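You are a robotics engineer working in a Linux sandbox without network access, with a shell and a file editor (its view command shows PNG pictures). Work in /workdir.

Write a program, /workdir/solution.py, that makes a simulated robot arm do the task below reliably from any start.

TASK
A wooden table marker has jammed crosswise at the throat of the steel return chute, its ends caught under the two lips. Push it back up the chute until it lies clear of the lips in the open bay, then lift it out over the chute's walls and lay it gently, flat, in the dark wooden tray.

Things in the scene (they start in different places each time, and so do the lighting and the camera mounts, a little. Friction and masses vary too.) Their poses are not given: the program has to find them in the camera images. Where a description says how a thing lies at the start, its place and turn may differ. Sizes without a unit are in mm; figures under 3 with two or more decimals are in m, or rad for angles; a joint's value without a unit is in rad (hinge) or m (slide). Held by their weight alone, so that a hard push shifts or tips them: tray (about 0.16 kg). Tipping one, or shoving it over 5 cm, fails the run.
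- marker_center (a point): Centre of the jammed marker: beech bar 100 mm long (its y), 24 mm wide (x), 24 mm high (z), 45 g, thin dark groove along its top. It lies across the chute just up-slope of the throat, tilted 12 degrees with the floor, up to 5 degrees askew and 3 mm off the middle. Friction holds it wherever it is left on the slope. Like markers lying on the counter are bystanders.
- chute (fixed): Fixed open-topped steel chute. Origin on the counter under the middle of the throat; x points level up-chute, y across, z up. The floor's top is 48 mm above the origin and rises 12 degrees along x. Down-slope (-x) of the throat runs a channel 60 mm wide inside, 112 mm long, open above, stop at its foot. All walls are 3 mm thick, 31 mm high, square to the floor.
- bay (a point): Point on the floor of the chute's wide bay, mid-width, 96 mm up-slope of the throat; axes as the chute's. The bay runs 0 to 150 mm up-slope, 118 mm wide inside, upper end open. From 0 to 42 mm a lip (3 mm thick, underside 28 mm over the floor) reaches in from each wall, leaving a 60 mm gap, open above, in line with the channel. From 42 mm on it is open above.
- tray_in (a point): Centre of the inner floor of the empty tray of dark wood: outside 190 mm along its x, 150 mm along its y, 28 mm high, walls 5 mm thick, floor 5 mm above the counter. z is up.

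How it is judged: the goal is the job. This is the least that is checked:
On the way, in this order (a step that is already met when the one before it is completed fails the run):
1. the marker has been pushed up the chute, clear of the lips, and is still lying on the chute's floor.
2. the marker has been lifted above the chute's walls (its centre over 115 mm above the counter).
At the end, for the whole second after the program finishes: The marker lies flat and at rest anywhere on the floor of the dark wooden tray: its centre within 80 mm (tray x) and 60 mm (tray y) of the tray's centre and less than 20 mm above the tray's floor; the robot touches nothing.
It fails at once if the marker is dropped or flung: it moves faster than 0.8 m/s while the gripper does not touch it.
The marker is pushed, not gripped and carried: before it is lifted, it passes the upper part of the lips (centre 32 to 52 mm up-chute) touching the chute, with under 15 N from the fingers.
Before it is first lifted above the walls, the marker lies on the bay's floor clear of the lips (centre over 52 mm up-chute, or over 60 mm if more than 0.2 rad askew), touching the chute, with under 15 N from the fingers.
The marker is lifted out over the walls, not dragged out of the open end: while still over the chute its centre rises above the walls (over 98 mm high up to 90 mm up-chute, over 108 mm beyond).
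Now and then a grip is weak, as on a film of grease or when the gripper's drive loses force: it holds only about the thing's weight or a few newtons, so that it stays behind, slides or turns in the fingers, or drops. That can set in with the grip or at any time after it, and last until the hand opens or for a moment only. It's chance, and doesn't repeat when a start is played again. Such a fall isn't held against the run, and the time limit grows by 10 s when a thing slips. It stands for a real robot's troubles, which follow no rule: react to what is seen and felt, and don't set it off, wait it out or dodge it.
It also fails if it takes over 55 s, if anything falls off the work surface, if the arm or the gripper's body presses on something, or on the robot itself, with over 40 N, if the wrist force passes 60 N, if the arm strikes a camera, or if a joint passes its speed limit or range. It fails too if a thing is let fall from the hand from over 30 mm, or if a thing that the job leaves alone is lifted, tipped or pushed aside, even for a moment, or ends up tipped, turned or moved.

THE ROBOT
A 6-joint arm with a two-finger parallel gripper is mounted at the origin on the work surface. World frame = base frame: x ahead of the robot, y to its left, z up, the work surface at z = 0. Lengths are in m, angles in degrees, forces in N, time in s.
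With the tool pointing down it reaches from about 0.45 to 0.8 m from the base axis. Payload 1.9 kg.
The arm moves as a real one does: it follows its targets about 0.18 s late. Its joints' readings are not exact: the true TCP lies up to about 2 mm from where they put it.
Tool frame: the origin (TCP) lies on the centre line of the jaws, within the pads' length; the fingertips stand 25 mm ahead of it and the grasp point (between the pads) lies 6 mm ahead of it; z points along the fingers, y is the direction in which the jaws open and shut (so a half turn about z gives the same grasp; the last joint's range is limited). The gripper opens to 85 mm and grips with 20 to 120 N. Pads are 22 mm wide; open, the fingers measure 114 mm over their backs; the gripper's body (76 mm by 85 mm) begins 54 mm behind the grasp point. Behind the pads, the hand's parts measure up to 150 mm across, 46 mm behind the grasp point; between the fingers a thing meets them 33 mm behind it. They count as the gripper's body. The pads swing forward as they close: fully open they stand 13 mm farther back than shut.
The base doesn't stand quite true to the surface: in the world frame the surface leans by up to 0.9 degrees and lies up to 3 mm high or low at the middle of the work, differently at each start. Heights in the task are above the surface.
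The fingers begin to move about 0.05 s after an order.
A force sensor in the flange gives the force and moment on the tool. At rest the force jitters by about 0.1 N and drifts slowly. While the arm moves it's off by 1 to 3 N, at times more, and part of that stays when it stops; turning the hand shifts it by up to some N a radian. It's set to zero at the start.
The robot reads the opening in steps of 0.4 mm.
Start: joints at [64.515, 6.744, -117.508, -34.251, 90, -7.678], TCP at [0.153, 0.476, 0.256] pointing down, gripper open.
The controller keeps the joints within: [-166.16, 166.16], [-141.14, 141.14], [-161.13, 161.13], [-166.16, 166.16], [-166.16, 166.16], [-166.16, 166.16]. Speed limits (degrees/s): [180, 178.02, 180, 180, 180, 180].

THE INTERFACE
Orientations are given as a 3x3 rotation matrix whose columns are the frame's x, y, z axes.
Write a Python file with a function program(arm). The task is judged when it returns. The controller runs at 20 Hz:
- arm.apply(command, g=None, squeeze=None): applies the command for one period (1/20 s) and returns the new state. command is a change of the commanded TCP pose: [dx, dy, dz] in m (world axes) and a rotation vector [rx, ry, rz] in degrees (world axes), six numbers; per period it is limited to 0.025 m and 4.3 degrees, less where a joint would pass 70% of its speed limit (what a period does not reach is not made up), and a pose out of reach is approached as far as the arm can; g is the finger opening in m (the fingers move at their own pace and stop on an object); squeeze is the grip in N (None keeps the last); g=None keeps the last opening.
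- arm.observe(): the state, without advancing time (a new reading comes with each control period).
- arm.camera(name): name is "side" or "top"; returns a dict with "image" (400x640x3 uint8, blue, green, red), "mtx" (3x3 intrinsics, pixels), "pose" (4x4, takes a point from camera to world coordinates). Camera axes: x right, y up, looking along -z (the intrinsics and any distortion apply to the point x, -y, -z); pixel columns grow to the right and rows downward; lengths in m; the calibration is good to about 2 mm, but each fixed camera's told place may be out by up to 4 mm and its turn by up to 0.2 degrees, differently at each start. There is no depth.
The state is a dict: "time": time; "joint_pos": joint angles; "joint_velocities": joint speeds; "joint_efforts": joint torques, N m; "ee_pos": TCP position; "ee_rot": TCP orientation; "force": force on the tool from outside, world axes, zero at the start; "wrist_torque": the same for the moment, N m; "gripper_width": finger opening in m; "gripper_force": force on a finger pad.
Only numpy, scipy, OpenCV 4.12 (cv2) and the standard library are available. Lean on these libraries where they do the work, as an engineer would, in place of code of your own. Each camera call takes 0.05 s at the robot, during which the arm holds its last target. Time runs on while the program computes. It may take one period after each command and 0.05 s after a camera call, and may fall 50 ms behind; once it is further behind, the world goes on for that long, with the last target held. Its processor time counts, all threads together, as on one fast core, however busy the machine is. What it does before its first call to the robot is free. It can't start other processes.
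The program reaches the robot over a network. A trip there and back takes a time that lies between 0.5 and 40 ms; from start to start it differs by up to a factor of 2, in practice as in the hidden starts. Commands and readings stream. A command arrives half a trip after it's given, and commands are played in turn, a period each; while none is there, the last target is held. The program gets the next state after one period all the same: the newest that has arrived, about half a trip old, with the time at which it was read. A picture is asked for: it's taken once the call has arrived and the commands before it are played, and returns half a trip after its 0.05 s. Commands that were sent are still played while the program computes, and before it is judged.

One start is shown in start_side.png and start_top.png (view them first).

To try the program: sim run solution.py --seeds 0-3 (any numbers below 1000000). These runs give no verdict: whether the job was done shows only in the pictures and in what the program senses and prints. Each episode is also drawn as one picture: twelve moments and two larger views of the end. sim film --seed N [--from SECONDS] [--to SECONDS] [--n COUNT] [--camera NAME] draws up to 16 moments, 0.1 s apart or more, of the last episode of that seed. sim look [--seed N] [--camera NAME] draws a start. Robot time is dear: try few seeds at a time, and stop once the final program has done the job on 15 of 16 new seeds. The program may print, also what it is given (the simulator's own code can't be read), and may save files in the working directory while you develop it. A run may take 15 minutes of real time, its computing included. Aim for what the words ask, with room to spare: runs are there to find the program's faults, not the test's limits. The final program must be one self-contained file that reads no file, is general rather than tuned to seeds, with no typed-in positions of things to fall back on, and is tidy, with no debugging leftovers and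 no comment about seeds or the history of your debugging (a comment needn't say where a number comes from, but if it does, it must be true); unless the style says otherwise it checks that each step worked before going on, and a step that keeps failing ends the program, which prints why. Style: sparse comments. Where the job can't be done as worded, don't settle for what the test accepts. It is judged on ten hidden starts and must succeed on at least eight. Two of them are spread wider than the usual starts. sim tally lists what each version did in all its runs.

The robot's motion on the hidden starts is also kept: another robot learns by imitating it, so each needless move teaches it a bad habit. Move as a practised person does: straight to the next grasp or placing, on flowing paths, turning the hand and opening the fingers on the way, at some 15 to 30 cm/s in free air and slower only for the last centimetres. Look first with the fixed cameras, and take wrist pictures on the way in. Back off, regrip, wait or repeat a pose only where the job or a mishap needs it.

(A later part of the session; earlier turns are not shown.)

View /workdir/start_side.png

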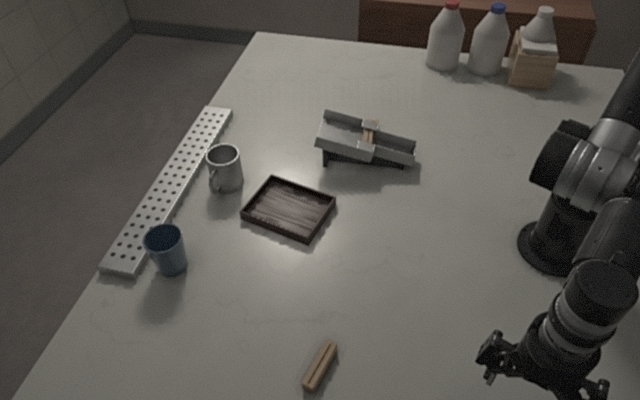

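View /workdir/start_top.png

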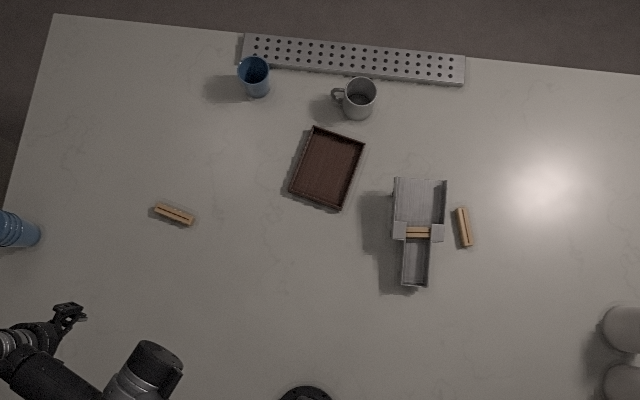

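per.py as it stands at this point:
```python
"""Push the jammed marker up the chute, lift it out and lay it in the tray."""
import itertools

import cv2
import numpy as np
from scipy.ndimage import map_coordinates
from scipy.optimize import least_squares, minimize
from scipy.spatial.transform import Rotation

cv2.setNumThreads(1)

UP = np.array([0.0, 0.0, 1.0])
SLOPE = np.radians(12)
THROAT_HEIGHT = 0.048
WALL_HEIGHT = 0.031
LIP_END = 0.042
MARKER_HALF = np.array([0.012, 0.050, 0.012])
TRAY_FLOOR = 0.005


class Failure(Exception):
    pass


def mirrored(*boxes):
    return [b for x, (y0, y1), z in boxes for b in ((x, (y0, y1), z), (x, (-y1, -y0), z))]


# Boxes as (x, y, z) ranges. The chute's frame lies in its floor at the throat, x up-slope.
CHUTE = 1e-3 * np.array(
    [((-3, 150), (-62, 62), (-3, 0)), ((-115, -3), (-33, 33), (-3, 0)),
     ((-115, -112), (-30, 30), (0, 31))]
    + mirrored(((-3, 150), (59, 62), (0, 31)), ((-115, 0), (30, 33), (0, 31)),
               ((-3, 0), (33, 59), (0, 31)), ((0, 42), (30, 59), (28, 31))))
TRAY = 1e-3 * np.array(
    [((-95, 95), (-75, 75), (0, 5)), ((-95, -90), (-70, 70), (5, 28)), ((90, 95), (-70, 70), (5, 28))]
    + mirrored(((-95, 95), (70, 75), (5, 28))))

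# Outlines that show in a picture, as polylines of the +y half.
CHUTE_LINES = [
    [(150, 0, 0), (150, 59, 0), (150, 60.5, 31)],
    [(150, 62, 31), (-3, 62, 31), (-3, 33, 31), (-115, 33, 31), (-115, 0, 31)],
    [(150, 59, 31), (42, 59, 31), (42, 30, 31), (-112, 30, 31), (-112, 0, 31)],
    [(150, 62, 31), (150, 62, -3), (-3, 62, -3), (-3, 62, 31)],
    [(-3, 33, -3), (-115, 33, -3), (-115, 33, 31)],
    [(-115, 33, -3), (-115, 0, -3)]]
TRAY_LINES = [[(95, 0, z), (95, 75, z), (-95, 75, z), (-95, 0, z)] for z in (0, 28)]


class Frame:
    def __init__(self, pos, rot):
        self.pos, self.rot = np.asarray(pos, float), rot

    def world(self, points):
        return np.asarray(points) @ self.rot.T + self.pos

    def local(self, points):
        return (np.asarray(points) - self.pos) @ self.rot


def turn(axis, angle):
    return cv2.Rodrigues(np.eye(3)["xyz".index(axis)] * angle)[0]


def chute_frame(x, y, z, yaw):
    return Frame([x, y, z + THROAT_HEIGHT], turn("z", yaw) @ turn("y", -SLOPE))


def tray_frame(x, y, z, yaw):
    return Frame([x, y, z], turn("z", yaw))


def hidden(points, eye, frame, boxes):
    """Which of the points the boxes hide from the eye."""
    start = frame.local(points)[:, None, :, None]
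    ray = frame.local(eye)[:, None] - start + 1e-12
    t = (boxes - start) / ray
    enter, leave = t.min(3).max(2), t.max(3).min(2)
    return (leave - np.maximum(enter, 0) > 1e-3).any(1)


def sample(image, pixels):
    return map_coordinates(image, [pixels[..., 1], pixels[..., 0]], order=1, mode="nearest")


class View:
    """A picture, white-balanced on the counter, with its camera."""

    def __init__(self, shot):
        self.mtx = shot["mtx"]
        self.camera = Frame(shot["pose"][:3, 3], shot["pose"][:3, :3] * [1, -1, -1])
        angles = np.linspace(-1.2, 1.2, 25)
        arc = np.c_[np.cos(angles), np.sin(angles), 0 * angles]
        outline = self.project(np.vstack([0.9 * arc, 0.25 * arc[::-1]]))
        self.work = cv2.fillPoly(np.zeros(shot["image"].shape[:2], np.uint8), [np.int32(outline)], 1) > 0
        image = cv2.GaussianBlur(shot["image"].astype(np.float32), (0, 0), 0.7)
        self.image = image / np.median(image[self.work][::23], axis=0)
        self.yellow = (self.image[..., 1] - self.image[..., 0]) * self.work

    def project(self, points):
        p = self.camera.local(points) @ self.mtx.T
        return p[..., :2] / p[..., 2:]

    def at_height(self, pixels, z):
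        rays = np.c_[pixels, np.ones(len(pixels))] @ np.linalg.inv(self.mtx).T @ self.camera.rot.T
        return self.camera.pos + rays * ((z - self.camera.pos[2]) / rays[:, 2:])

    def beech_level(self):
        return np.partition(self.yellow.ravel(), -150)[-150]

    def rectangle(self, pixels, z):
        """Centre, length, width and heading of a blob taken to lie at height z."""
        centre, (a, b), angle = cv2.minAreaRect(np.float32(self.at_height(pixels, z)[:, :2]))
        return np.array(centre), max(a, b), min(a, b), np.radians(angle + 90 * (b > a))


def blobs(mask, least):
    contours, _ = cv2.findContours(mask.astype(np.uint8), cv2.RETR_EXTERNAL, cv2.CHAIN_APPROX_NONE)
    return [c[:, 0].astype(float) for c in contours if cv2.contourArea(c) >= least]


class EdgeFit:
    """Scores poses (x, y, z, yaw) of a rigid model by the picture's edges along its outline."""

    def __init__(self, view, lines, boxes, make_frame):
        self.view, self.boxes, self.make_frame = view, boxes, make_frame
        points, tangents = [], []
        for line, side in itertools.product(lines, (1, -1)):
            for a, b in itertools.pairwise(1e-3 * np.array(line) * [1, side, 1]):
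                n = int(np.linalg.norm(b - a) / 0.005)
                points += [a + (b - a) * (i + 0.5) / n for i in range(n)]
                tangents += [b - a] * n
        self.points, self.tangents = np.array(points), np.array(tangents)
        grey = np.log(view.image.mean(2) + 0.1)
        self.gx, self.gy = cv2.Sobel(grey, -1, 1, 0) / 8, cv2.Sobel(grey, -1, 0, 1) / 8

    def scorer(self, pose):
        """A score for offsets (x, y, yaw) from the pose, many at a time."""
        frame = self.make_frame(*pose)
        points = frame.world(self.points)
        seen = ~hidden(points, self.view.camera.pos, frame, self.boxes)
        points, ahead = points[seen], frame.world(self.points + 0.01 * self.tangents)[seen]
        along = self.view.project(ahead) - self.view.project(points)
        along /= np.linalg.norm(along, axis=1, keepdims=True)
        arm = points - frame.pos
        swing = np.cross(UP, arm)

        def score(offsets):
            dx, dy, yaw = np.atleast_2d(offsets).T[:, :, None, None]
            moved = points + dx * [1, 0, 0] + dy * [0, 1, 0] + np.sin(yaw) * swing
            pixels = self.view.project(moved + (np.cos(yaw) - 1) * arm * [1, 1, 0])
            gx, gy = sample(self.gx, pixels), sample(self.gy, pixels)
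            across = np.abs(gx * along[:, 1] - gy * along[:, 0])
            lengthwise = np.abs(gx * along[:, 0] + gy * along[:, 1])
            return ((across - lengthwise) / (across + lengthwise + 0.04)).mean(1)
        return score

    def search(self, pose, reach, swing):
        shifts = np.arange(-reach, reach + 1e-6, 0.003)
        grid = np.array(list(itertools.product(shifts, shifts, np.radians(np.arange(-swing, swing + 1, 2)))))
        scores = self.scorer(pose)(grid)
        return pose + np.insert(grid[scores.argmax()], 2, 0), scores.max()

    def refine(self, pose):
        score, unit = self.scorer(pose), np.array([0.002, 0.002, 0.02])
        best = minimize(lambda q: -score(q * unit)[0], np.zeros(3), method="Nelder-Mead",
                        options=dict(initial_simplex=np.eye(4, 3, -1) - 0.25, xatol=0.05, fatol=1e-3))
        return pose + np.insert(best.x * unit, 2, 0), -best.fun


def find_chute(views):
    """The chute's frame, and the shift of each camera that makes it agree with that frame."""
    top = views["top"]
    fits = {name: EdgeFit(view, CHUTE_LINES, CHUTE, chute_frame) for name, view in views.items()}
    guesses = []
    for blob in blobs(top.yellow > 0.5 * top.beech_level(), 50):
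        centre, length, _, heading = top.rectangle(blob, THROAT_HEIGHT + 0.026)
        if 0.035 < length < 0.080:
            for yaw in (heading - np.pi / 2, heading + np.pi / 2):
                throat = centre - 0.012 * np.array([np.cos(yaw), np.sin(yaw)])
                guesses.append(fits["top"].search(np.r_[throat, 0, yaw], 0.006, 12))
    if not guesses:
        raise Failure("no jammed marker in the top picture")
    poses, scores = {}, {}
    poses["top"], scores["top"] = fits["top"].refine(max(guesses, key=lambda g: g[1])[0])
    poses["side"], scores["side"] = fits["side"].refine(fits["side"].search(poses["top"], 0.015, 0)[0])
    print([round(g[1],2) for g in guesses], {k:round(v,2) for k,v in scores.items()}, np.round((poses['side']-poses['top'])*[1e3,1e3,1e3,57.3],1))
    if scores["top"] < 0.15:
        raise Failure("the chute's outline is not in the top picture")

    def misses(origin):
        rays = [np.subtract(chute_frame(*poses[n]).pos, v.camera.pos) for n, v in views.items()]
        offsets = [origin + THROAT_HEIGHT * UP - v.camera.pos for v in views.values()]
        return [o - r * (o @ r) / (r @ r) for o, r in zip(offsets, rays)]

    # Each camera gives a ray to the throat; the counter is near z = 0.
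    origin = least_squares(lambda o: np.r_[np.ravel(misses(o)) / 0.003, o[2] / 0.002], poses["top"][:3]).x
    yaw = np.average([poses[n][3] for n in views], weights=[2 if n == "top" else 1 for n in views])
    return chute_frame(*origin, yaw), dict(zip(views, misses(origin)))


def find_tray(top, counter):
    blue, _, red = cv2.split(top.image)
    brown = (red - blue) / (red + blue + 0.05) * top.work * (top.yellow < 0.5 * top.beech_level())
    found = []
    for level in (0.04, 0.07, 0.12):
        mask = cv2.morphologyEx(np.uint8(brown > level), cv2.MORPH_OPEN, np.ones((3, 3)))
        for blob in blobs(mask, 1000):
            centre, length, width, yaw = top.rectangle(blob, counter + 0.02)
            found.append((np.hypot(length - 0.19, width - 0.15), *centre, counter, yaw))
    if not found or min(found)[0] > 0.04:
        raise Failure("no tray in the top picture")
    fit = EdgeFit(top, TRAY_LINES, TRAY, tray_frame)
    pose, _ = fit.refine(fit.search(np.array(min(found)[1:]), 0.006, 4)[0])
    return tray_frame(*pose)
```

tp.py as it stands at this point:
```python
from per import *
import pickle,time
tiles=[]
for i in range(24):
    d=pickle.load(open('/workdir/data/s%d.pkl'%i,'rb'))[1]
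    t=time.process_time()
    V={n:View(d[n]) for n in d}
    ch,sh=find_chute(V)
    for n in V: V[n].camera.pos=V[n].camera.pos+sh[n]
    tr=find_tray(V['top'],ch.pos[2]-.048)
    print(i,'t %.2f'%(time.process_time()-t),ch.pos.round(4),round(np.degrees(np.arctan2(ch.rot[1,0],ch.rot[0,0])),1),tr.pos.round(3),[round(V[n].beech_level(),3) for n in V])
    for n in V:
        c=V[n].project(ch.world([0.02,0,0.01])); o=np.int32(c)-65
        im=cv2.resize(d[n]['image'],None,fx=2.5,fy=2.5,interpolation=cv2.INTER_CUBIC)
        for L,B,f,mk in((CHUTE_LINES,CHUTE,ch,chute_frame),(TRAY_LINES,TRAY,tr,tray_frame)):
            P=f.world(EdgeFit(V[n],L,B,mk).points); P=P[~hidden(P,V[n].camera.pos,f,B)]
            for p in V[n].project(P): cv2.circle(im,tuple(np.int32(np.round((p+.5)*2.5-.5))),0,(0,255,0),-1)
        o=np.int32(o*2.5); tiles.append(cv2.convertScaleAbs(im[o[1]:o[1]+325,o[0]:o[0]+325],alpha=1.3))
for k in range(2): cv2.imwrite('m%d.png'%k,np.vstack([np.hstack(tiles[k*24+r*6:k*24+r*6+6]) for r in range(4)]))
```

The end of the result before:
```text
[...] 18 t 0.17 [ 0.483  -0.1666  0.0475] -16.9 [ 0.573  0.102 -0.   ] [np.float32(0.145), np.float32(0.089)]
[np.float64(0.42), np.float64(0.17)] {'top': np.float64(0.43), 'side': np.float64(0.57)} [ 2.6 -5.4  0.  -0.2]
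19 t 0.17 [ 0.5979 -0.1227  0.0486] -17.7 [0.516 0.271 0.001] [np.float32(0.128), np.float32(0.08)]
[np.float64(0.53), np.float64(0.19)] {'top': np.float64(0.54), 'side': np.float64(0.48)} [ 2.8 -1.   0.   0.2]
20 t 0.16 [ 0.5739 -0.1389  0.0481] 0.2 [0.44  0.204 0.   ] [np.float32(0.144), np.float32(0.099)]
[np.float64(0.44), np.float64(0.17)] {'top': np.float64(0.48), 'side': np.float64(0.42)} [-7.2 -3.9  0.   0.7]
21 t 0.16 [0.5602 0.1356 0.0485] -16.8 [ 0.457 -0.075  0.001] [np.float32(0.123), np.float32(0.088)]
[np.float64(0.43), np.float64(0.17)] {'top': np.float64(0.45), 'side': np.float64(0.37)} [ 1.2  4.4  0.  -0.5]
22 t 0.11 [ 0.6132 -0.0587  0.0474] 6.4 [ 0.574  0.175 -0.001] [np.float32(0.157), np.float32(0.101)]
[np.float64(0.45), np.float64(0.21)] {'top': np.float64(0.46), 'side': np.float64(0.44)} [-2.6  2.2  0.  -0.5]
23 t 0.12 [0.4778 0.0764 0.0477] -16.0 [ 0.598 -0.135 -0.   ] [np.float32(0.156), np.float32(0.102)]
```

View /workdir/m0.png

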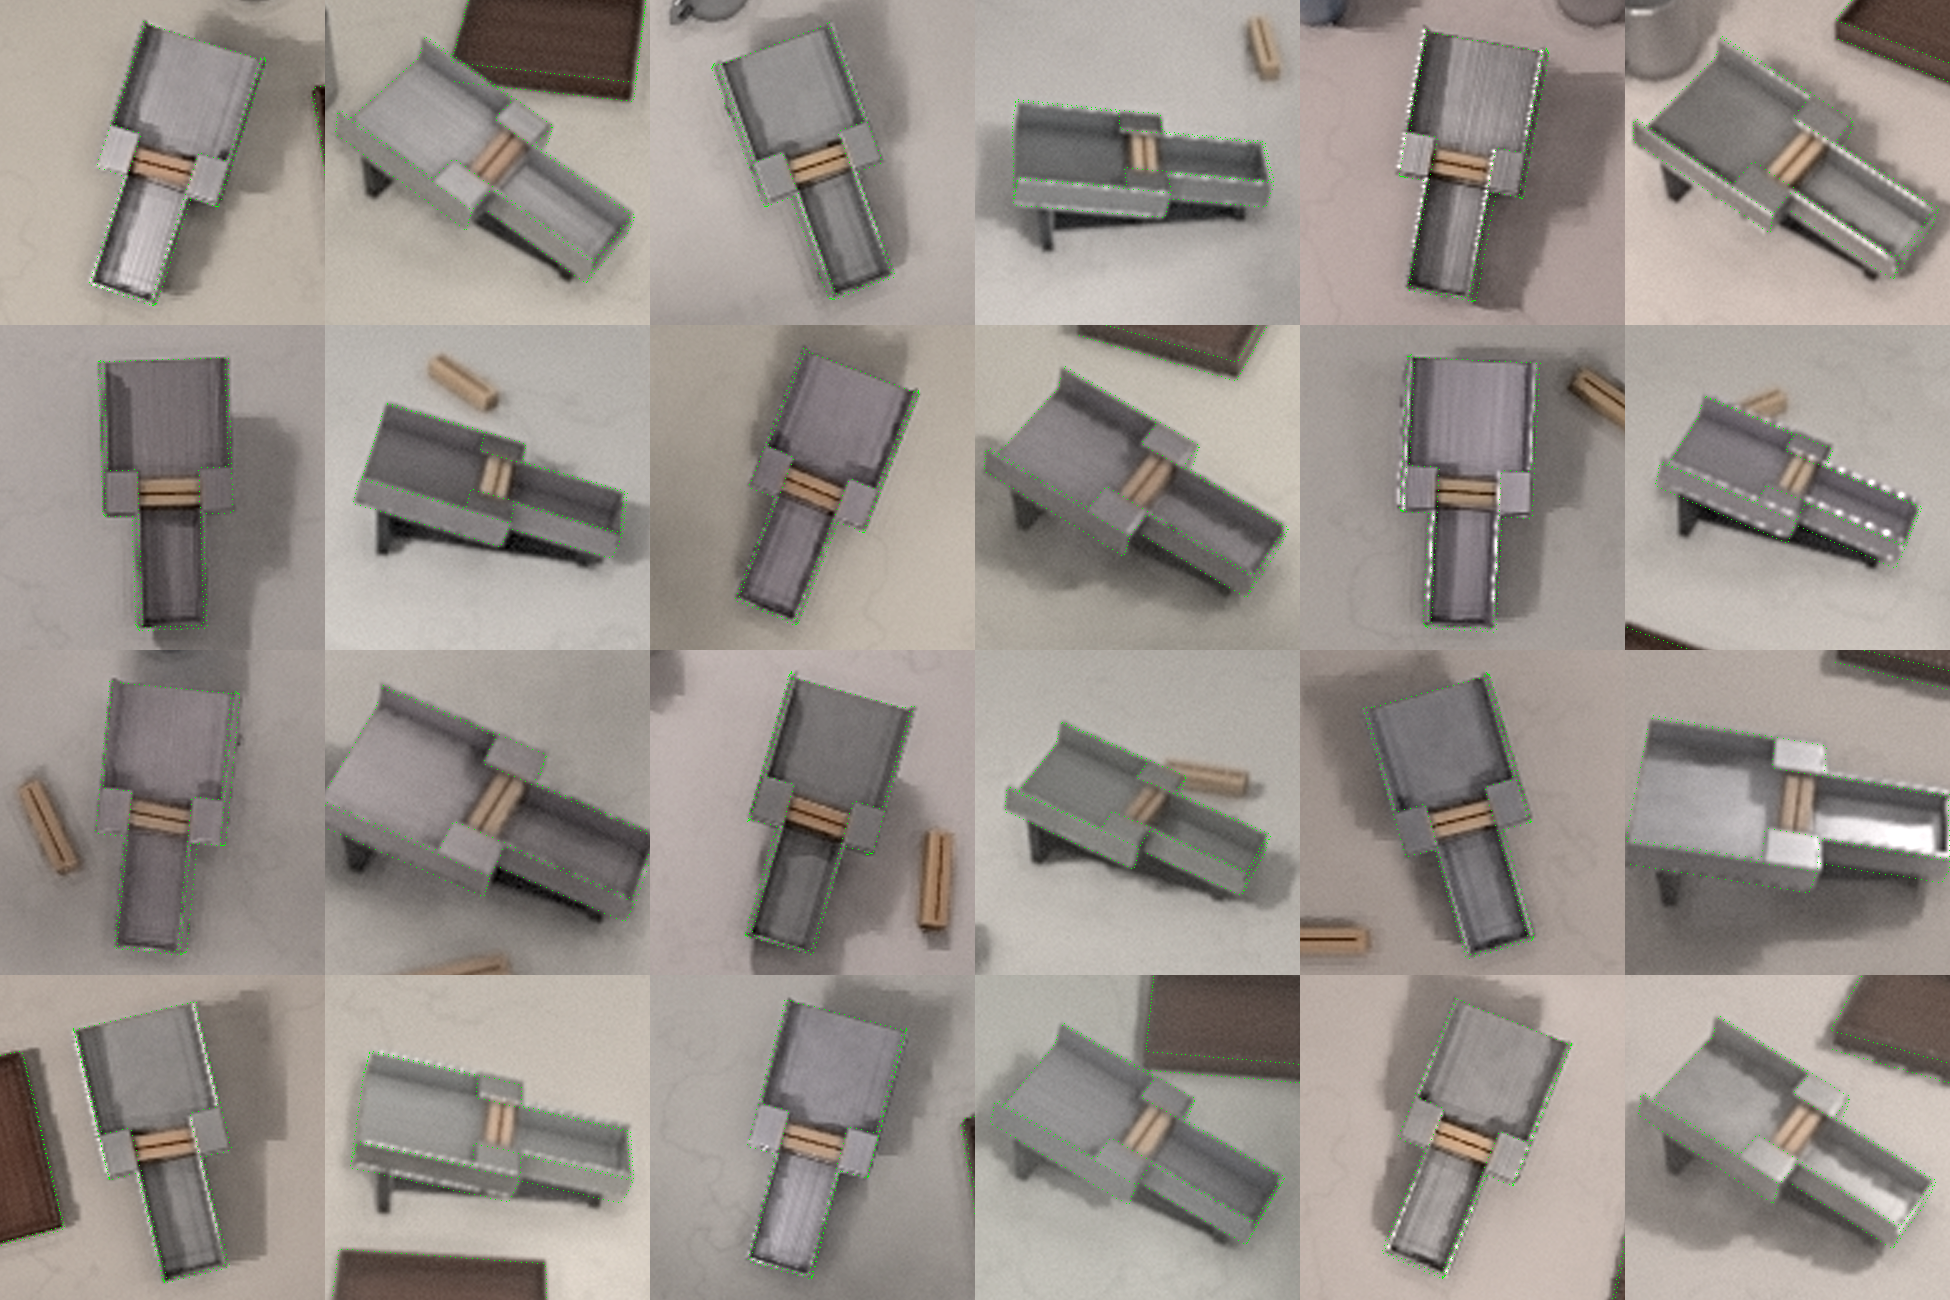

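```bash
cd /workdir; cat > exp.py <<'E'
import numpy as np,pickle
def program(arm):
    s=arm.observe(); cmd=s['ee_pos'].copy(); L=[]
    def step(d,g=None,r=(0,0,0)):
        nonlocal s,cmd
        cmd=cmd+d; s=arm.apply(np.r_[d,r],g); L.append((cmd.copy(),s))
    def go(p,T,g=None,r=np.zeros(3)):
        n=int(T*20); u=np.linspace(0,1,n+1); w=np.diff(u*u*(3-2*u)); D=p-cmd
        for k in w: step(D*k,g,r*k)
    go(np.array([.30,.45,.04]),1.5,0.0,np.array([0,0,20.]))
    for g in (0,0.024,0.052,0.085):
        for _ in range(12): step(np.zeros(3),g)
        f0=s['force'].copy()
        while s['force'][2]-f0[2]<4 and cmd[2]>0: step(np.array([0,0,-.0006]))
        print(g,'hit',cmd[2].round(4),s['ee_pos'].round(4),s['gripper_width'],s['joint_pos'].round(1))
        for _ in range(8):
            step(np.zeros(3)); print('  ',s['ee_pos'][2].round(4),(s['force']-f0).round(1))
        go(cmd+[0,0,.006],.3)
    pickle.dump(L,open('/workdir/exp.pkl','wb'))
E
sim run exp.py --seeds 2; python - <<'E'
import pickle,numpy as np
L=pickle.load(open('/workdir/exp.pkl','rb'))
for c,s in L[:46]: print(round(s['time'],3),c.round(4),(s['ee_pos']-c).round(4),s['force'].round(1),round(s['gripper_width'],4),round(s['gripper_force'],1))
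E
```

```text
seed 2: ran (11.81 s)
  peaks (forces smoothed over 0.04 s; joint_speed as a share of its limit): {'wrist_N': 41.96, 'joint_speed': 0.24}
  printed:
    0 hit 0.025 [0.3003 0.4504 0.0282] -0.0 [  49.2   46.5 -120.7  -77.3   90.   -43. ]
       0.0282 [ -8.6 -12.5  23.7]
       0.0282 [-7.6 -9.  24.6]
       0.0282 [-12.5 -15.   30.5]
       0.0281 [-16.1 -20.8  37.3]
       0.0282 [-11.1 -11.7  27.1]
       0.0281 [-13.8 -15.5  34.2]
       0.0281 [-14.4 -16.2  34.9]
       0.0281 [-14.4 -16.8  34.7]
    0.024 hit 0.025 [0.2999 0.45   0.0283] 0.023973 [  49.2   46.4 -120.8  -77.1   90.   -43. ]
       0.0281 [-7.2 -9.9 18.3]
       0.0281 [-16.6 -22.6  34.4]
       0.0281 [-13.7 -16.1  28.8]
       0.028 [-17.2 -21.2  35.5]
       0.0281 [-13.8 -14.2  29.2]
       0.0281 [-15.8 -16.6  33.6]
       0.0281 [-16.  -17.2  34. ]
       0.0281 [-16.7 -17.7  34.1]
    0.052 hit 0.0226 [0.2994 0.4494 0.025 ] 0.051876 [  49.2   46.9 -120.8  -77.6   90.   -43. ]
       0.0248 [ -9.  -13.2  20.8]
       0.0248 [ -9.6 -10.8  20.1]
       0.0247 [-14.6 -17.9  30.2]
       0.0248 [-11.5 -10.3  22.7]
       0.0247 [-13.6 -13.9  28.4]
       0.0247 [-14.1 -14.7  29.6]
       0.0247 [-14.6 -15.3  30.3]
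       0.0247 [-14.9 -15.9  30.4]
    0.085 hit 0.0124 [0.3002 0.4503 0.0153] 0.084888 [  49.2   48.8 -120.4  -79.2   90.   -43. ]
       0.0153 [-5.2 -5.4 13.6]
       0.0151 [-10.9 -13.7  23. ]
       0.0151 [-10.8 -12.6  22.3]
       0.0151 [-9.1 -8.2 23.4]
       0.0151 [-11.3 -11.6  25.8]
       0.0151 [-12.6 -14.3  27.6]
       0.0151 [-13.  -14.6  28. ]
       0.0151 [-13.3 -15.2  28.5]
seed 2 drawn, picture: /workdir/pics/film_25_2.png
1 run
0.042 [0.1533 0.4758 0.2551] [-0.0005  0.0001  0.0007] [-0.1 -0.  -0. ] 0.0853 0.0
0.092 [0.1547 0.4755 0.253 ] [-0.0019  0.0003  0.0027] [-0.   0.3 -0.2] 0.0821 0.0
0.142 [0.1569 0.4751 0.2497] [-0.0041  0.0007  0.006 ] [-0.  -0.1 -0.1] 0.0755 0.0
0.192 [0.1599 0.4746 0.2453] [-0.0068  0.0017  0.0108] [-0.1 -0.2 -0.2] 0.0688 0.0
0.242 [0.1637 0.4739 0.2398] [-0.0093  0.0032  0.0161] [ 0.4 -0.4  0.9] 0.0613 0.0
0.292 [0.1681 0.4732 0.2333] [-0.0117  0.0041  0.0203] [-0.6  0.7  0.8] 0.0542 0.0
0.342 [0.1731 0.4723 0.226 ] [-0.0142  0.0044  0.0235] [-0.8 -0.4  0.2] 0.0464 0.0
0.392 [0.1786 0.4713 0.2179] [-0.0165  0.0045  0.0261] [-0.5  0.   0.5] 0.0389 0.0
0.442 [0.1846 0.4703 0.2092] [-0.0186  0.0047  0.0289] [-0.1 -0.4 -0.1] 0.031 0.0
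0.492 [0.191  0.4691 0.1998] [-0.0205  0.0052  0.0316] [-0.5 -0.7  0.4] 0.0228 0.0
0.542 [0.1977 0.468  0.19  ] [-0.0221  0.0056  0.0342] [ 0.1 -0.7  0.9] 0.0149 0.0
0.592 [0.2046 0.4668 0.1798] [-0.0235  0.006   0.0363] [0.3 0.2 0.9] 0.0071 0.0
0.642 [0.2118 0.4655 0.1693] [-0.0247  0.0063  0.0381] [-0.9  0.7  0.4] 0.0008 0.0
0.692 [0.219  0.4642 0.1587] [-0.0256  0.0066  0.0395] [0.5 0.9 0. ] 0.0 0.0
0.742 [0.2264 0.4629 0.1479] [-0.0263  0.0068  0.0406] [-0.3 -0.1  0.1] 0.0 0.0
0.792 [0.2337 0.4616 0.1371] [-0.0268  0.0069  0.0412] [-0.  -0.4  0.8] 0.0 0.0
0.842 [0.241  0.4604 0.1264] [-0.027   0.007   0.0416] [0.1 0.2 0.5] 0.0 0.0
0.892 [0.2482 0.4591 0.116 ] [-0.027   0.007   0.0415] [ 0.8 -0.5  1. ] 0.0 0.0
0.942 [0.2551 0.4579 0.1058] [-0.0267  0.007   0.0411] [-0.6  0.2  0.8] 0.0 0.0
0.992 [0.2618 0.4567 0.0959] [-0.0263  0.0068  0.0403] [0.4 0.1 0.6] 0.0 0.0
1.042 [0.2682 0.4556 0.0866] [-0.0255  0.0066  0.0391] [-0.  -0.1  1. ] 0.0 0.0
1.092 [0.2742 0.4545 0.0778] [-0.0249  0.006   0.0372] [0.3 0.2 0.7] 0.0 0.0
1.142 [0.2797 0.4536 0.0698] [-0.0244  0.0047  0.0345] [-0.4 -0.3  0.8] 0.0 0.0
1.192 [0.2847 0.4527 0.0624] [-0.0235  0.0036  0.0316] [-0.6 -0.8  0.8] 0.0 0.0
1.242 [0.2891 0.4519 0.056 ] [-0.022   0.003   0.0288] [0.6 0.8 0. ] 0.0 0.0
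1.292 [0.2928 0.4513 0.0505] [-0.0201  0.0026  0.0259] [ 0.7 -0.8  0.1] 0.0 0.0
1.342 [0.2959 0.4507 0.046 ] [-0.0179  0.0022  0.0227] [ 0.5 -0.3 -1. ] 0.0 0.0
1.392 [0.2981 0.4503 0.0427] [-0.0154  0.0016  0.019 ] [ 0.4  0.  -0.8] 0.0 0.0
1.442 [0.2995 0.4501 0.0407] [-0.0128  0.001   0.0149] [ 0.4  0.4 -0.8] 0.0 0.0
1.492 [0.3  0.45 0.04] [-0.0099  0.0004  0.0105] [ 0.7  0.1 -0.8] 0.0 0.0
1.542 [0.3  0.45 0.04] [-0.0073 -0.0002  0.0064] [ 0.1  0.1 -0.6] 0.0 0.0
1.592 [0.3  0.45 0.04] [-0.0051 -0.0004  0.0038] [ 0.2  0.5 -0.2] 0.0 0.0
1.642 [0.3  0.45 0.04] [-0.0035 -0.0004  0.0023] [ 0.3 -0.3 -0.4] 0.0 0.0
1.692 [0.3  0.45 0.04] [-0.0023 -0.0002  0.0017] [-0.5  0.  -0.1] 0.0 0.0
1.742 [0.3  0.45 0.04] [-0.0015  0.      0.0015] [-0.6  0.2 -0.2] 0.0 0.0
1.792 [0.3  0.45 0.04] [-0.001   0.0002  0.0014] [-0.7  0.2 -0.6] 0.0 0.0
1.842 [0.3  0.45 0.04] [-0.0007  0.0003  0.0014] [-0.3  0.2 -0.7] 0.0 0.0
1.892 [0.3  0.45 0.04] [-0.0004  0.0003  0.0013] [-0.5 -0.1 -0.6] 0.0 0.0
1.942 [0.3  0.45 0.04] [-0.0003  0.0003  0.0012] [-0.3  0.3 -0.1] 0.0 0.0
1.992 [0.3  0.45 0.04] [-0.0002  0.0003  0.001 ] [-0.3  0.4 -0.5] 0.0 0.0
2.042 [0.3  0.45 0.04] [-0.0001  0.0003  0.0009] [-0.   0.4 -0.4] 0.0 0.0
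2.092 [0.3  0.45 0.04] [-0.0001  0.0003  0.0008] [-0.2  0.  -0.2] 0.0 0.0
2.142 [0.3    0.45   0.0394] [-0.      0.0003  0.0014] [-0.  -0.1 -0.3] 0.0 0.0
2.192 [0.3    0.45   0.0388] [0.     0.0003 0.0019] [-0.1  0.1  0.1] 0.0 0.0
2.242 [0.3    0.45   0.0382] [0.0001 0.0003 0.0023] [-0.6  0.6 -0.1] 0.0 0.0
2.292 [0.3    0.45   0.0376] [0.0001 0.0003 0.0025] [-0.   0.6  0.2] 0.0 0.0
```

```bash
cd /workdir; python - <<'E'
s=open('per.py').read()
s=s.replace('''    print([round(g[1],2) for g in guesses], {k:round(v,2) for k,v in scores.items()}, np.round((poses['side']-poses['top'])*[1e3,1e3,1e3,57.3],1))
''','')
a=s.index('def find_chute'); b=s.index('def find_tray')
s=s[:a]+'''def find_chute(views):
    """The chute's frame, and for each camera the shift that makes it agree with that frame."""
    top = views["top"]
    fits = {name: EdgeFit(view, CHUTE_LINES, CHUTE, chute_frame) for name, view in views.items()}
    for level in (0.5, 0.35, 0.7):
        guesses = []
        for blob in blobs(top.yellow > level * top.beech_level(), 50):
            centre, length, _, heading = top.rectangle(blob, THROAT_HEIGHT + 0.026)
            if 0.035 < length < 0.080:
                for yaw in (heading - np.pi / 2, heading + np.pi / 2):
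                    throat = centre - 0.012 * np.array([np.cos(yaw), np.sin(yaw)])
                    guesses.append(fits["top"].search(np.r_[throat, 0, yaw], 0.006, 12))
        pose, score = max(guesses, key=lambda g: g[1], default=(None, 0))
        if score > 0.25:
            break
    else:
        raise Failure("no chute with a jammed marker in the top picture")
    poses = {"top": fits["top"].refine(pose)[0]}
    pose, score = fits["side"].refine(fits["side"].search(poses["top"], 0.021, 0)[0])
    poses["side"] = pose if score > 0.25 else poses["top"]
    rays = [unit(chute_frame(*poses[name]).pos - view.camera.pos) for name, view in views.items()]

    def misses(origin):
        offsets = [origin + THROAT_HEIGHT * UP - view.camera.pos for view in views.values()]
        return [offset - ray * (offset @ ray) for offset, ray in zip(offsets, rays)]

    # Each camera gives a ray to the throat; the counter is near z = 0.
    origin = least_squares(lambda o: np.r_[np.ravel(misses(o)) / 0.003, o[2] / 0.002], poses["top"][:3]).x
    yaw = (2 * poses["top"][3] + poses["side"][3]) / 3
    return chute_frame(*origin, yaw), dict(zip(views, misses(origin)))


'''+s[b:]
s=s.replace('''def turn(axis''','''def unit(vector):
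    return vector / np.linalg.norm(vector, axis=-1, keepdims=True)


def azimuth(vector):
    return np.arctan2(vector[1], vector[0])


def wrap(angle):
    return (angle + np.pi) % (2 * np.pi) - np.pi


def turn(axis''')
s=s.replace('''        along = self.view.project(ahead) - self.view.project(points)
        along /= np.linalg.norm(along, axis=1, keepdims=True)
''','''        along = unit(self.view.project(ahead) - self.view.project(points))
''')
s=s.replace('score, unit = self','score, scale = self').replace('q * unit','q * scale').replace('best.x * unit','best.x * scale')
s=s.replace('import itertools\n','import itertools\nfrom collections import namedtuple\n')
s=s.replace('from scipy.ndimage','from scipy.interpolate import BPoly\nfrom scipy.ndimage').replace('import Rotation','import Rotation, Slerp')
s=s.replace('''TRAY_FLOOR = 0.005
''','''MARKER_CORNERS = MARKER_HALF * np.array(list(itertools.product((-1, 1), repeat=3)))
TRAY_FLOOR = 0.005
TRAY_INSIDE = np.array([0.090, 0.070])

PERIOD = 0.05
CRUISE = 0.28
ACCELERATION = 0.7
TURN_RATE = np.radians(65)
WRIST_RANGE = np.radians(155)
FINGERTIP = 0.025
OPENING = 0.052
SQUEEZE = 25
TIP_CLEARANCE = 0.007
GRASP_UP_CHUTE = 0.092
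CLEAR_HEIGHT = 0.120
ARCH_HEIGHT = 0.175
ATTEMPTS = 4
''')
s=s.replace('''    def at_height(self, pixels, z):
        rays = np.c_[pixels, np.ones(len(pixels))] @ np.linalg.inv(self.mtx).T @ self.camera.rot.T
''','''    def rays(self, pixels):
        return np.c_[pixels, np.ones(len(pixels))] @ np.linalg.inv(self.mtx).T @ self.camera.rot.T

    def at_height(self, pixels, z):
        rays = self.rays(pixels)
''')
s=s.rstrip()+'''


class Silhouette:
    """Compares a marker's outline with the beech-coloured pixels around a guess of its pose."""

    def __init__(self, view, beech, faintest, guess, solids):
        self.view = view
        corners = view.project(guess.world(MARKER_CORNERS))
        limit = np.array(beech.shape[::-1])
        low = np.clip(corners.min(0) - 14, 0, limit - 2).astype(int)
        high = np.clip(corners.max(0) + 14, low + 2, limit).astype(int)
        self.pixels = np.mgrid[low[0]:high[0], low[1]:high[1]].reshape(2, -1).T
        values = beech[self.pixels[:, 1], self.pixels[:, 0]]
        self.wood = np.clip((values / max(np.percentile(values, 98), faintest) - 0.25) / 0.5, 0, 1)

        ends = guess.world(np.outer([-1, 1], [0, MARKER_HALF[1], 0]))
        a, b = view.project(ends)
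        share = np.clip((self.pixels - a) @ (b - a) / ((b - a) @ (b - a) + 1e-6), 0, 1)
        depth = np.interp(share, [0, 1], view.camera.local(ends)[:, 2]) - 0.014
        surface = view.camera.pos + view.rays(self.pixels) * depth[:, None]
        self.visible = ~np.any([hidden(surface, view.camera.pos, *solid) for solid in solids], axis=0)

    def draw(self, marker):
        corners = self.view.project(marker.world(MARKER_CORNERS))
        hull = corners[cv2.convexHull(np.float32(corners), returnPoints=False)[:, 0]]
        outward = unit(np.roll(hull, -1, 0) - hull) @ [[0, -1], [1, 0]]
        outside = (self.pixels @ outward.T - (hull * outward).sum(1)).max(1)
        return self.visible * (0.5 - 0.5 * np.tanh(outside / 1.2))

    def overlap(self, marker):
        drawn = self.draw(marker)
        return np.minimum(drawn, self.wood).sum() / max(np.maximum(drawn, self.wood).sum(), 40)


class Scene:
    """The chute, the tray and the bystanders as first seen, and the search for the marker among them."""

    def __init__(self, arm):
        self.arm, self.shifts = arm, {}
        views = self.look("top", "side")
        self.chute, self.shifts = find_chute(views)
        for name, view in views.items():
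            view.camera.pos = view.camera.pos + self.shifts[name]
        top, self.counter = views["top"], self.chute.pos[2] - THROAT_HEIGHT
        self.tray = find_tray(top, self.counter)
        self.solids = [(self.chute, CHUTE), (self.tray, TRAY)]

        jammed = Frame(self.chute.world([0.018, 0, MARKER_HALF[2]]), self.chute.rot)
        self.background, self.faintest = {}, {}
        for name, view in views.items():
            outline = cv2.convexHull(np.int32(view.project(jammed.world(MARKER_CORNERS * [2, 1, 1]))))
            self.background[name] = cv2.fillConvexPoly(np.maximum(view.yellow, 0), outline, 0)
            self.faintest[name] = 0.3 * view.beech_level()
        self.bystanders = []
        for blob in blobs(self.background["top"] > 0.5 * top.beech_level(), 100):
            centre, _, _, heading = top.rectangle(blob, self.counter + 0.02)
            frame = Frame([*centre, self.counter + MARKER_HALF[2]], turn("z", heading + np.pi / 2))
            self.bystanders.append((frame, np.outer(MARKER_HALF, [-1, 1])[None]))
        self.jammed, overlap = self.fit({"top": top}, jammed, rounds=1)
        if overlap < 0.5:
            raise Failure("the marker is not seen at the chute's throat")

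    def look(self, *names):
        shots = {name: self.arm.camera(name) for name in names}
        views = {name: View(shot) for name, shot in shots.items()}
        for name, view in views.items():
            view.camera.pos = view.camera.pos + self.shifts.get(name, 0)
        return views

    def silhouettes(self, views, marker):
        return [Silhouette(view, view.yellow - self.background[name], self.faintest[name], marker, self.solids)
                for name, view in views.items()]

    def fit(self, views, marker, free=False, rounds=2):
        """The marker's pose near a guess and its overlap with the pictures. Unless free, it keeps its plane."""
        def moved(start, q):
            x, y, yaw, z, pitch = np.r_[q, 0, 0][:5]
            return Frame(start.world(0.01 * np.array([x, y, z])),
                         start.rot @ turn("z", 0.2 * yaw) @ turn("x", 0.2 * pitch))

        def errors(q, start, shapes):
            return np.concatenate([s.draw(moved(start, q)) - s.wood for s in shapes] + [0.5 * q])

        for _ in range(rounds):
            shapes = self.silhouettes(views, marker)
            best = least_squares(errors, np.zeros(5 if free else 3), args=(marker, shapes), ftol=1e-3, max_nfev=20)
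            marker = moved(marker, best.x)
        return marker, np.mean([s.overlap(marker) for s in shapes])

    def glance(self, guess):
        """The marker, if the side camera sees it lying close to the guess."""
        marker, overlap = self.fit(self.look("side"), guess)
        return marker if overlap > 0.6 and np.linalg.norm(marker.pos - guess.pos) < 0.025 else None

    def search(self):
        """The marker wherever it has fallen, from both cameras."""
        views = self.look("top", "side")
        top, guesses = views["top"], []
        beech = top.yellow - self.background["top"]
        for blob in blobs(beech > max(self.faintest["top"], 0.5 * beech.max()), 40):
            for height in np.arange(0.012, 0.125, 0.018):
                centre, _, _, heading = top.rectangle(blob, self.counter + height)
                guess = Frame([*centre, self.counter + height], turn("z", heading + np.pi / 2))
                guesses.append((sum(s.overlap(guess) for s in self.silhouettes(views, guess)), guess))
        if not guesses:
            return None
        marker, overlap = self.fit(views, max(guesses, key=lambda g: g[0])[1], free=True, rounds=3)
        for floor in self.floors_under(marker):
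            x, y, _ = floor.local(marker.pos)
            rot = floor.rot @ turn("z", azimuth(marker.rot[:, 1] @ floor.rot) - np.pi / 2)
            lying, lying_overlap = self.fit(views, Frame(floor.world([x, y, MARKER_HALF[2]]), rot))
            if lying_overlap > max(overlap - 0.06, 0.35):
                return lying
        return marker if overlap > 0.35 else None

    def floors_under(self, marker):
        floors = [Frame(self.counter * UP, np.eye(3))]
        if (np.abs(self.tray.local(marker.pos)[:2]) < TRAY_INSIDE).all():
            floors = [Frame(self.tray.world(TRAY_FLOOR * UP), self.tray.rot)]
        x, y, _ = self.chute.local(marker.pos)
        if -0.112 < x < 0.150 and abs(y) < 0.059:
            floors.append(self.chute)
        return [f for f in floors if abs(f.local(marker.pos)[2] - MARKER_HALF[2]) < 0.012]

    def in_tray(self, marker):
        corners = self.tray.local(marker.world(MARKER_CORNERS))
        return (np.abs(corners[:, :2]) < TRAY_INSIDE + 0.004).all() and corners[:, 2].max() < 0.036

    def across_chute(self, marker):
        x, y, z = self.chute.local(marker.pos)
        square = abs(marker.rot[:, 1] @ self.chute.rot[:, 1]) > np.cos(np.radians(25))
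        return square and 0 < x < 0.150 and abs(y) < 0.02 and abs(z - MARKER_HALF[2]) < 0.006

    def room(self, points):
        """The least distance from the points to the chute, the tray's walls and the bystanders."""
        gaps = []
        for frame, boxes in [(self.chute, CHUTE[2:]), (self.tray, TRAY[1:])] + self.bystanders:
            beyond = np.abs(frame.local(points)[:, None] - boxes.mean(2)) - np.ptp(boxes, axis=2) / 2
            gaps.append((np.linalg.norm(np.maximum(beyond, 0), axis=2) + np.minimum(beyond.max(2), 0)).min())
        return min(gaps)


# A Bezier curve from the end of the leg before. An arc bends round the base; rot is reached at the end.
Leg = namedtuple("Leg", "controls speed rot arc", defaults=(None, False))


def trajectory(pos, rot, legs):
    """Positions and orientations, a period apart, along legs that flow into each other."""
    share = np.linspace(0, 1, 41)[1:]
    points, rots, speeds = [pos[None]], [Rotation.from_matrix([rot])], []
    for leg in legs:
        controls = np.vstack([points[-1][-1], *leg.controls])
        if leg.arc:
            controls[:, :2] = np.c_[np.hypot(*controls.T[:2]), azimuth(controls.T)]
        curve = BPoly(controls[:, None], [0, 1])(share)
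        if leg.arc:
            curve[:, :2] = curve[:, :1] * np.c_[np.cos(curve[:, 1]), np.sin(curve[:, 1])]
        done = np.cumsum(np.linalg.norm(np.diff(curve, axis=0, prepend=points[-1][-1:]), axis=1) + 1e-7)
        done /= done[-1]
        start = rots[-1][-1]
        ends = Rotation.concatenate([start, start if leg.rot is None else Rotation.from_matrix(leg.rot)])
        points.append(curve)
        rots.append(Slerp([0, 1], ends)(np.clip(done * done * (3 - 2 * done), 0, 1)))
        speeds.append(np.full(len(share), leg.speed))
    points, rots, speeds = np.vstack(points), Rotation.concatenate(rots), np.concatenate(speeds)

    steps = np.diff(points, axis=0)
    angles = (rots[1:] * rots[:-1].inv()).magnitude()
    lengths = np.maximum(np.linalg.norm(steps, axis=1), angles * speeds / TURN_RATE) + 1e-7
    bend = np.linalg.norm(np.diff(steps / lengths[:, None], axis=0), axis=1) / lengths[1:]
    caps = np.minimum(np.minimum(speeds[1:], speeds[:-1]) ** 2, ACCELERATION / (bend + 1e-6))
    caps, along = np.r_[0, caps, 0], np.r_[0, np.cumsum(lengths)]
    speed = np.sqrt((caps + 2 * ACCELERATION * np.abs(along[:, None] - along)).min(1))
    times = np.r_[0, np.cumsum(2 * lengths / (speed[1:] + speed[:-1]))]
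    ticks = np.linspace(0, times[-1], int(times[-1] / PERIOD) + 2)[1:]
    positions = np.column_stack([np.interp(ticks, times, p) for p in points.T])
    return zip(positions, Slerp(times, rots)(ticks).as_matrix())


class Hand:
    """Keeps the commanded pose and the force on the tool, less the sensor's drift."""

    def __init__(self, arm):
        self.arm, self.state = arm, arm.observe()
        self.pos, self.rot = self.state["ee_pos"].copy(), self.state["ee_rot"].copy()
        self.drift, self.load = self.state["force"].copy(), np.zeros(3)

    @property
    def width(self):
        return self.state["gripper_width"]

    def step(self, pos, rot, opening=None):
        spin = np.degrees(cv2.Rodrigues(rot @ self.rot.T)[0].ravel())
        self.state = self.arm.apply(np.r_[pos - self.pos, spin], opening, SQUEEZE)
        self.pos, self.rot = pos, rot
        self.load = self.state["force"] - self.drift
        self.drift += np.clip(0.15 * self.load, -0.15, 0.15)

    def move(self, legs, opening=None, limit=15, stop=lambda: False):
        """Follows the legs. Returns False if stopped, or blocked with more than the limit."""
        for pos, rot in trajectory(self.pos, self.rot, legs):
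            self.step(pos, rot, opening)
            if np.linalg.norm(self.load) > limit:
                self.ease()
                return False
            if stop():
                return False
        return True

    def ease(self):
        """Takes the pressure off a contact."""
        target = self.state["ee_pos"] + 0.001 * unit(self.load)
        for pos in np.linspace(self.pos, target, int(np.linalg.norm(target - self.pos) / 0.015) + 2)[1:]:
            self.step(pos, self.rot)

    def grip(self):
        for _ in range(20):
            before = self.width
            self.step(self.pos, self.rot, 0.0)
            if abs(self.width - before) < 0.0006 and (self.state["gripper_force"] > 10 or self.width < 0.005):
                break
        return 0.020 < self.width < 0.036

    def holding(self):
        return self.width > 0.018

    def release(self):
        for _ in range(12):
            self.step(self.pos, self.rot, 0.044)
            if self.width > 0.036:
                break

    def wrist_angle(self, pos, rot):
        """The last joint's angle after the shortest turn to a pose that points roughly down."""
        now = self.state
        return (now["joint_pos"][5] * np.pi / 180 + azimuth(pos) - azimuth(now["ee_pos"])
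                - wrap(azimuth(rot[:, 1]) - azimuth(now["ee_rot"][:, 1])))

    def nearest(self, pos, rot, ways=2):
        """Of the equal turns of the hand about its axis, the nearest that the wrist can reach."""
        options = [rot @ turn("z", 2 * np.pi * k / ways) for k in range(ways)]
        return min(options, key=lambda r: (abs(self.wrist_angle(pos, r)) > WRIST_RANGE, -np.trace(r @ self.rot.T)))


def jaws_along_x(rot):
    """The tool's orientation that points down a frame's z and shuts along its x."""
    return np.c_[rot[:, 1], rot[:, 0], -rot[:, 2]]


def push_clear(hand, scene, marker):
    """Straddles the marker with open jaws and pushes it up into the bay with the lower finger."""
    chute = scene.chute
    uphill, _, normal = chute.rot.T
    x, y, _ = chute.local(marker.pos)
    y, z = np.clip(y, -0.008, 0.008), FINGERTIP + TIP_CLEARANCE
    astride, end = chute.world([[x, y, z], [max(x, GRASP_UP_CHUTE), y, z]])
    above = astride + (WALL_HEIGHT + 0.005) * normal
    hover = above + np.clip(0.3 * np.linalg.norm(above - hand.pos), 0.01, 0.10) * normal
    legs = [Leg([hover, above], CRUISE, hand.nearest(astride, jaws_along_x(chute.rot)), arc=True)]
    if x < GRASP_UP_CHUTE - 0.015:
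        legs += [Leg([astride + 0.008 * normal], 0.09), Leg([astride, astride + 0.006 * uphill], 0.05),
                 Leg([end], 0.08)]
    else:
        legs += [Leg([astride + 0.008 * normal], 0.09), Leg([astride], 0.05)]
        end = astride
    arrived = hand.move(legs, OPENING)
    return arrived, Frame(end - (z - MARKER_HALF[2]) * normal, chute.rot)


def reach_fallen(hand, scene, marker):
    """Brings the open jaws round a fallen marker where there is most room for them."""
    axis = marker.rot[:, 1]
    if abs(axis[2]) > 0.3 or marker.rot[2, 2] < 0.9:
        pitch = np.clip(np.arcsin(axis[2]), -0.5, 0.5)
        frame = turn("z", azimuth(axis) - np.pi / 2) @ turn("x", pitch)
    else:
        frame = marker.rot
    normal = frame[:, 2]

    def tcp(offset):
        return marker.pos + offset * axis + (FINGERTIP + TIP_CLEARANCE - MARKER_HALF[2]) * normal

    def merit(choice):
        offset, opening = choice
        half = opening / 2
        fingers = itertools.product((half, half + 0.007, half + 0.0145), (-0.011, 0, 0.011), (-0.025, -0.01, 0.005))
        links = itertools.product((half, half + 0.032), (-0.02, 0, 0.02), (0.025, 0.04, 0.06))
        points = np.array([*fingers, *links])
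        room = scene.room(Frame(tcp(offset), frame).world(np.vstack([points, points * [-1, 1, 1]])))
        return min(room, half - MARKER_HALF[0]) - 0.1 * abs(offset)

    offset, opening = max(itertools.product(np.linspace(-0.036, 0.036, 9), (OPENING, 0.044, 0.036)), key=merit)
    goal = tcp(offset)
    above = goal + 0.04 * normal
    high = above + max(CLEAR_HEIGHT + 0.02 - above[2], 0.005) * UP
    arrived = hand.move([Leg([high + 0.06 * UP, high], CRUISE, hand.nearest(goal, jaws_along_x(frame)), arc=True),
                         Leg([above], 0.15), Leg([goal], 0.035)], opening, limit=8)
    return arrived, marker


def carry_to_tray(hand, scene, marker):
    """Lifts the held marker over the walls and lays it down by touch. Returns its pose, or None if lost."""
    tray = scene.tray
    rot = hand.nearest(tray.pos, jaws_along_x(tray.rot), ways=4)
    held = Frame(hand.pos, hand.rot).local(marker.pos)
    across = rot[:, 1]
    laid = Frame(tray.world((TRAY_FLOOR + MARKER_HALF[2]) * UP), np.c_[across, np.cross(UP, across), UP])
    down = laid.pos - rot @ held
    lifted = hand.pos + max(scene.counter + CLEAR_HEIGHT - marker.pos[2], 0.03) * UP
    arch = max(scene.counter + ARCH_HEIGHT + held[2], lifted[2] + 0.03)
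    lowest = down - 0.015 * UP

    def gap():
        return np.linalg.norm(hand.state["ee_pos"] - down)

    def touched():
        return gap() < 0.06 and hand.load[2] > 4

    hand.move([Leg([lifted], 0.18),
               Leg([np.r_[lifted[:2], arch], np.r_[down[:2], arch], down + 0.04 * UP], CRUISE, rot, arc=True),
               Leg([down + 0.020 * UP], 0.12), Leg([down + 0.008 * UP], 0.05), Leg([lowest], 0.018)],
              limit=25, stop=lambda: touched() or not hand.holding())
    if not hand.holding():
        return None
    if gap() > 0.06:
        raise Failure("the hand was blocked while carrying the marker")
    hand.ease()
    if hand.state["ee_pos"][2] > down[2] + 0.009:
        # The marker has turned or slid in the fingers: press it level before letting go.
        hand.move([Leg([lowest], 0.018)], limit=18)
    hand.release()
    return laid


def rise(hand, height):
    """Draws the open hand straight up."""
    if hand.pos[2] < height:
        hand.move([Leg([np.r_[hand.pos[:2], height]], 0.2)], limit=30)


def stand_aside(hand, angle):
    """Swings the arm to the right, out of both cameras' way."""
    heading = max(azimuth(hand.pos) - angle, -1.05)
    goal = np.array([0.48 * np.cos(heading), 0.48 * np.sin(heading), 0.26])
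    rot = jaws_along_x(turn("z", azimuth(hand.rot[:, 1]) + heading - azimuth(hand.pos)))
    lifted = np.r_[hand.pos[:2], max(hand.pos[2] + 0.002, 0.15)]
    hand.move([Leg([lifted], 0.2), Leg([np.r_[lifted[:2], goal[2]], goal], CRUISE, rot, arc=True)], limit=30)
    for _ in range(3):
        hand.step(hand.pos, hand.rot)


def find_again(hand, scene):
    for angle in (0.6, 0.3):
        stand_aside(hand, angle)
        marker = scene.search()
        if marker is not None:
            return marker
    raise Failure("the marker is lost from both cameras' sight")


def clear_the_chute(arm):
    scene = Scene(arm)
    hand = Hand(arm)
    marker = scene.jammed
    for _ in range(ATTEMPTS):
        reach = push_clear if scene.across_chute(marker) else reach_fallen
        arrived, marker = reach(hand, scene, marker)
        picked_at, expected = hand.pos, None
        if not arrived:
            trouble = "the fingers were blocked on the way to the marker"
        elif not hand.grip():
            trouble = "the fingers did not close on the marker"
            hand.release()
        elif (laid := carry_to_tray(hand, scene, marker)) is None:
            trouble = "the marker slipped from the fingers"
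            if np.linalg.norm((hand.state["ee_pos"] - picked_at)[:2]) < 0.02:
                rise(hand, picked_at[2] + 0.07)
                expected = marker
        else:
            trouble = "the marker does not lie flat in the tray"
            rise(hand, hand.pos[2] + 0.11)
            expected = laid
        marker = (expected and scene.glance(expected)) or find_again(hand, scene)
        if scene.in_tray(marker):
            print("The marker lies in the tray.")
            return
        print(f"Setback: {trouble}.")
    raise Failure(f"{trouble}, after {ATTEMPTS} attempts")


def program(arm):
    try:
        clear_the_chute(arm)
    except Failure as failure:
        print(f"Stopped: {failure}.")
'''
open('solution.py','w').write(s)
E
cat > tp.py <<'E'
from solution import *
import pickle,time
class A:
    def __init__(s,d): s.d=d
    def camera(s,n): return s.d[n]
for i in range(24):
    d=pickle.load(open('/workdir/data/s%d.pkl'%i,'rb'))[1]
    t=time.process_time(); S=Scene(A(d)); t1=time.process_time()
    m=S.search(); t2=time.process_time()
    V=S.look('top','side')
    f=lambda m:((S.chute.local(m.pos)*1e3).round(1),np.degrees(azimuth(m.rot[:,0]@S.chute.rot)).round(1))
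    print(i,'%.2f %.2f'%(t1-t,t2-t1),*f(S.jammed),*f(m),[s.overlap(S.jammed).round(2) for s in S.silhouettes(V,S.jammed)],len(S.bystanders),np.degrees(azimuth(S.tray.rot[:,0])).round())
E
OMP_NUM_THREADS=1 OPENBLAS_NUM_THREADS=1 python tp.py
```

```text
0 0.24 0.99 [18.  0. 12.] 4.4 [18.4 -5.1 12. ] -174.5 [np.float64(0.82), np.float64(0.7)] 2 7.0
1 0.25 0.78 [18.5 -0.1 12. ] -2.3 [17.3 -7.4 12. ] 175.1 [np.float64(0.85), np.float64(0.63)] 2 177.0
2 0.23 0.85 [18.2  0.  12. ] -0.1 [ 21.2 -13.5  -2.4] -160.0 [np.float64(0.82), np.float64(0.8)] 2 168.0
3 0.26 0.54 [17.6 -0.  12. ] -0.4 [ 15.4 -16.6 -13.5] 179.5 [np.float64(0.85), np.float64(0.71)] 2 171.0
4 0.24 0.69 [18.6 -0.  12. ] -1.0 [20.2 -7.8 -5.4] -172.0 [np.float64(0.81), np.float64(0.72)] 2 170.0
Traceback (most recent call last):
  File "/workdir/tp.py", line 12, in <module>
    print(i,'%.2f %.2f'%(t1-t,t2-t1),*f(S.jammed),*f(m),[s.overlap(S.jammed).round(2) for s in S.silhouettes(V,S.jammed)],len(S.bystanders),np.degrees(azimuth(S.tray.rot[:,0])).round())
                                                   ~^^^
  File "/workdir/tp.py", line 11, in <lambda>
    f=lambda m:((S.chute.local(m.pos)*1e3).round(1),np.degrees(azimuth(m.rot[:,0]@S.chute.rot)).round(1))
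                               ^^^^^
AttributeError: 'NoneType' object has no attribute 'pos'
```

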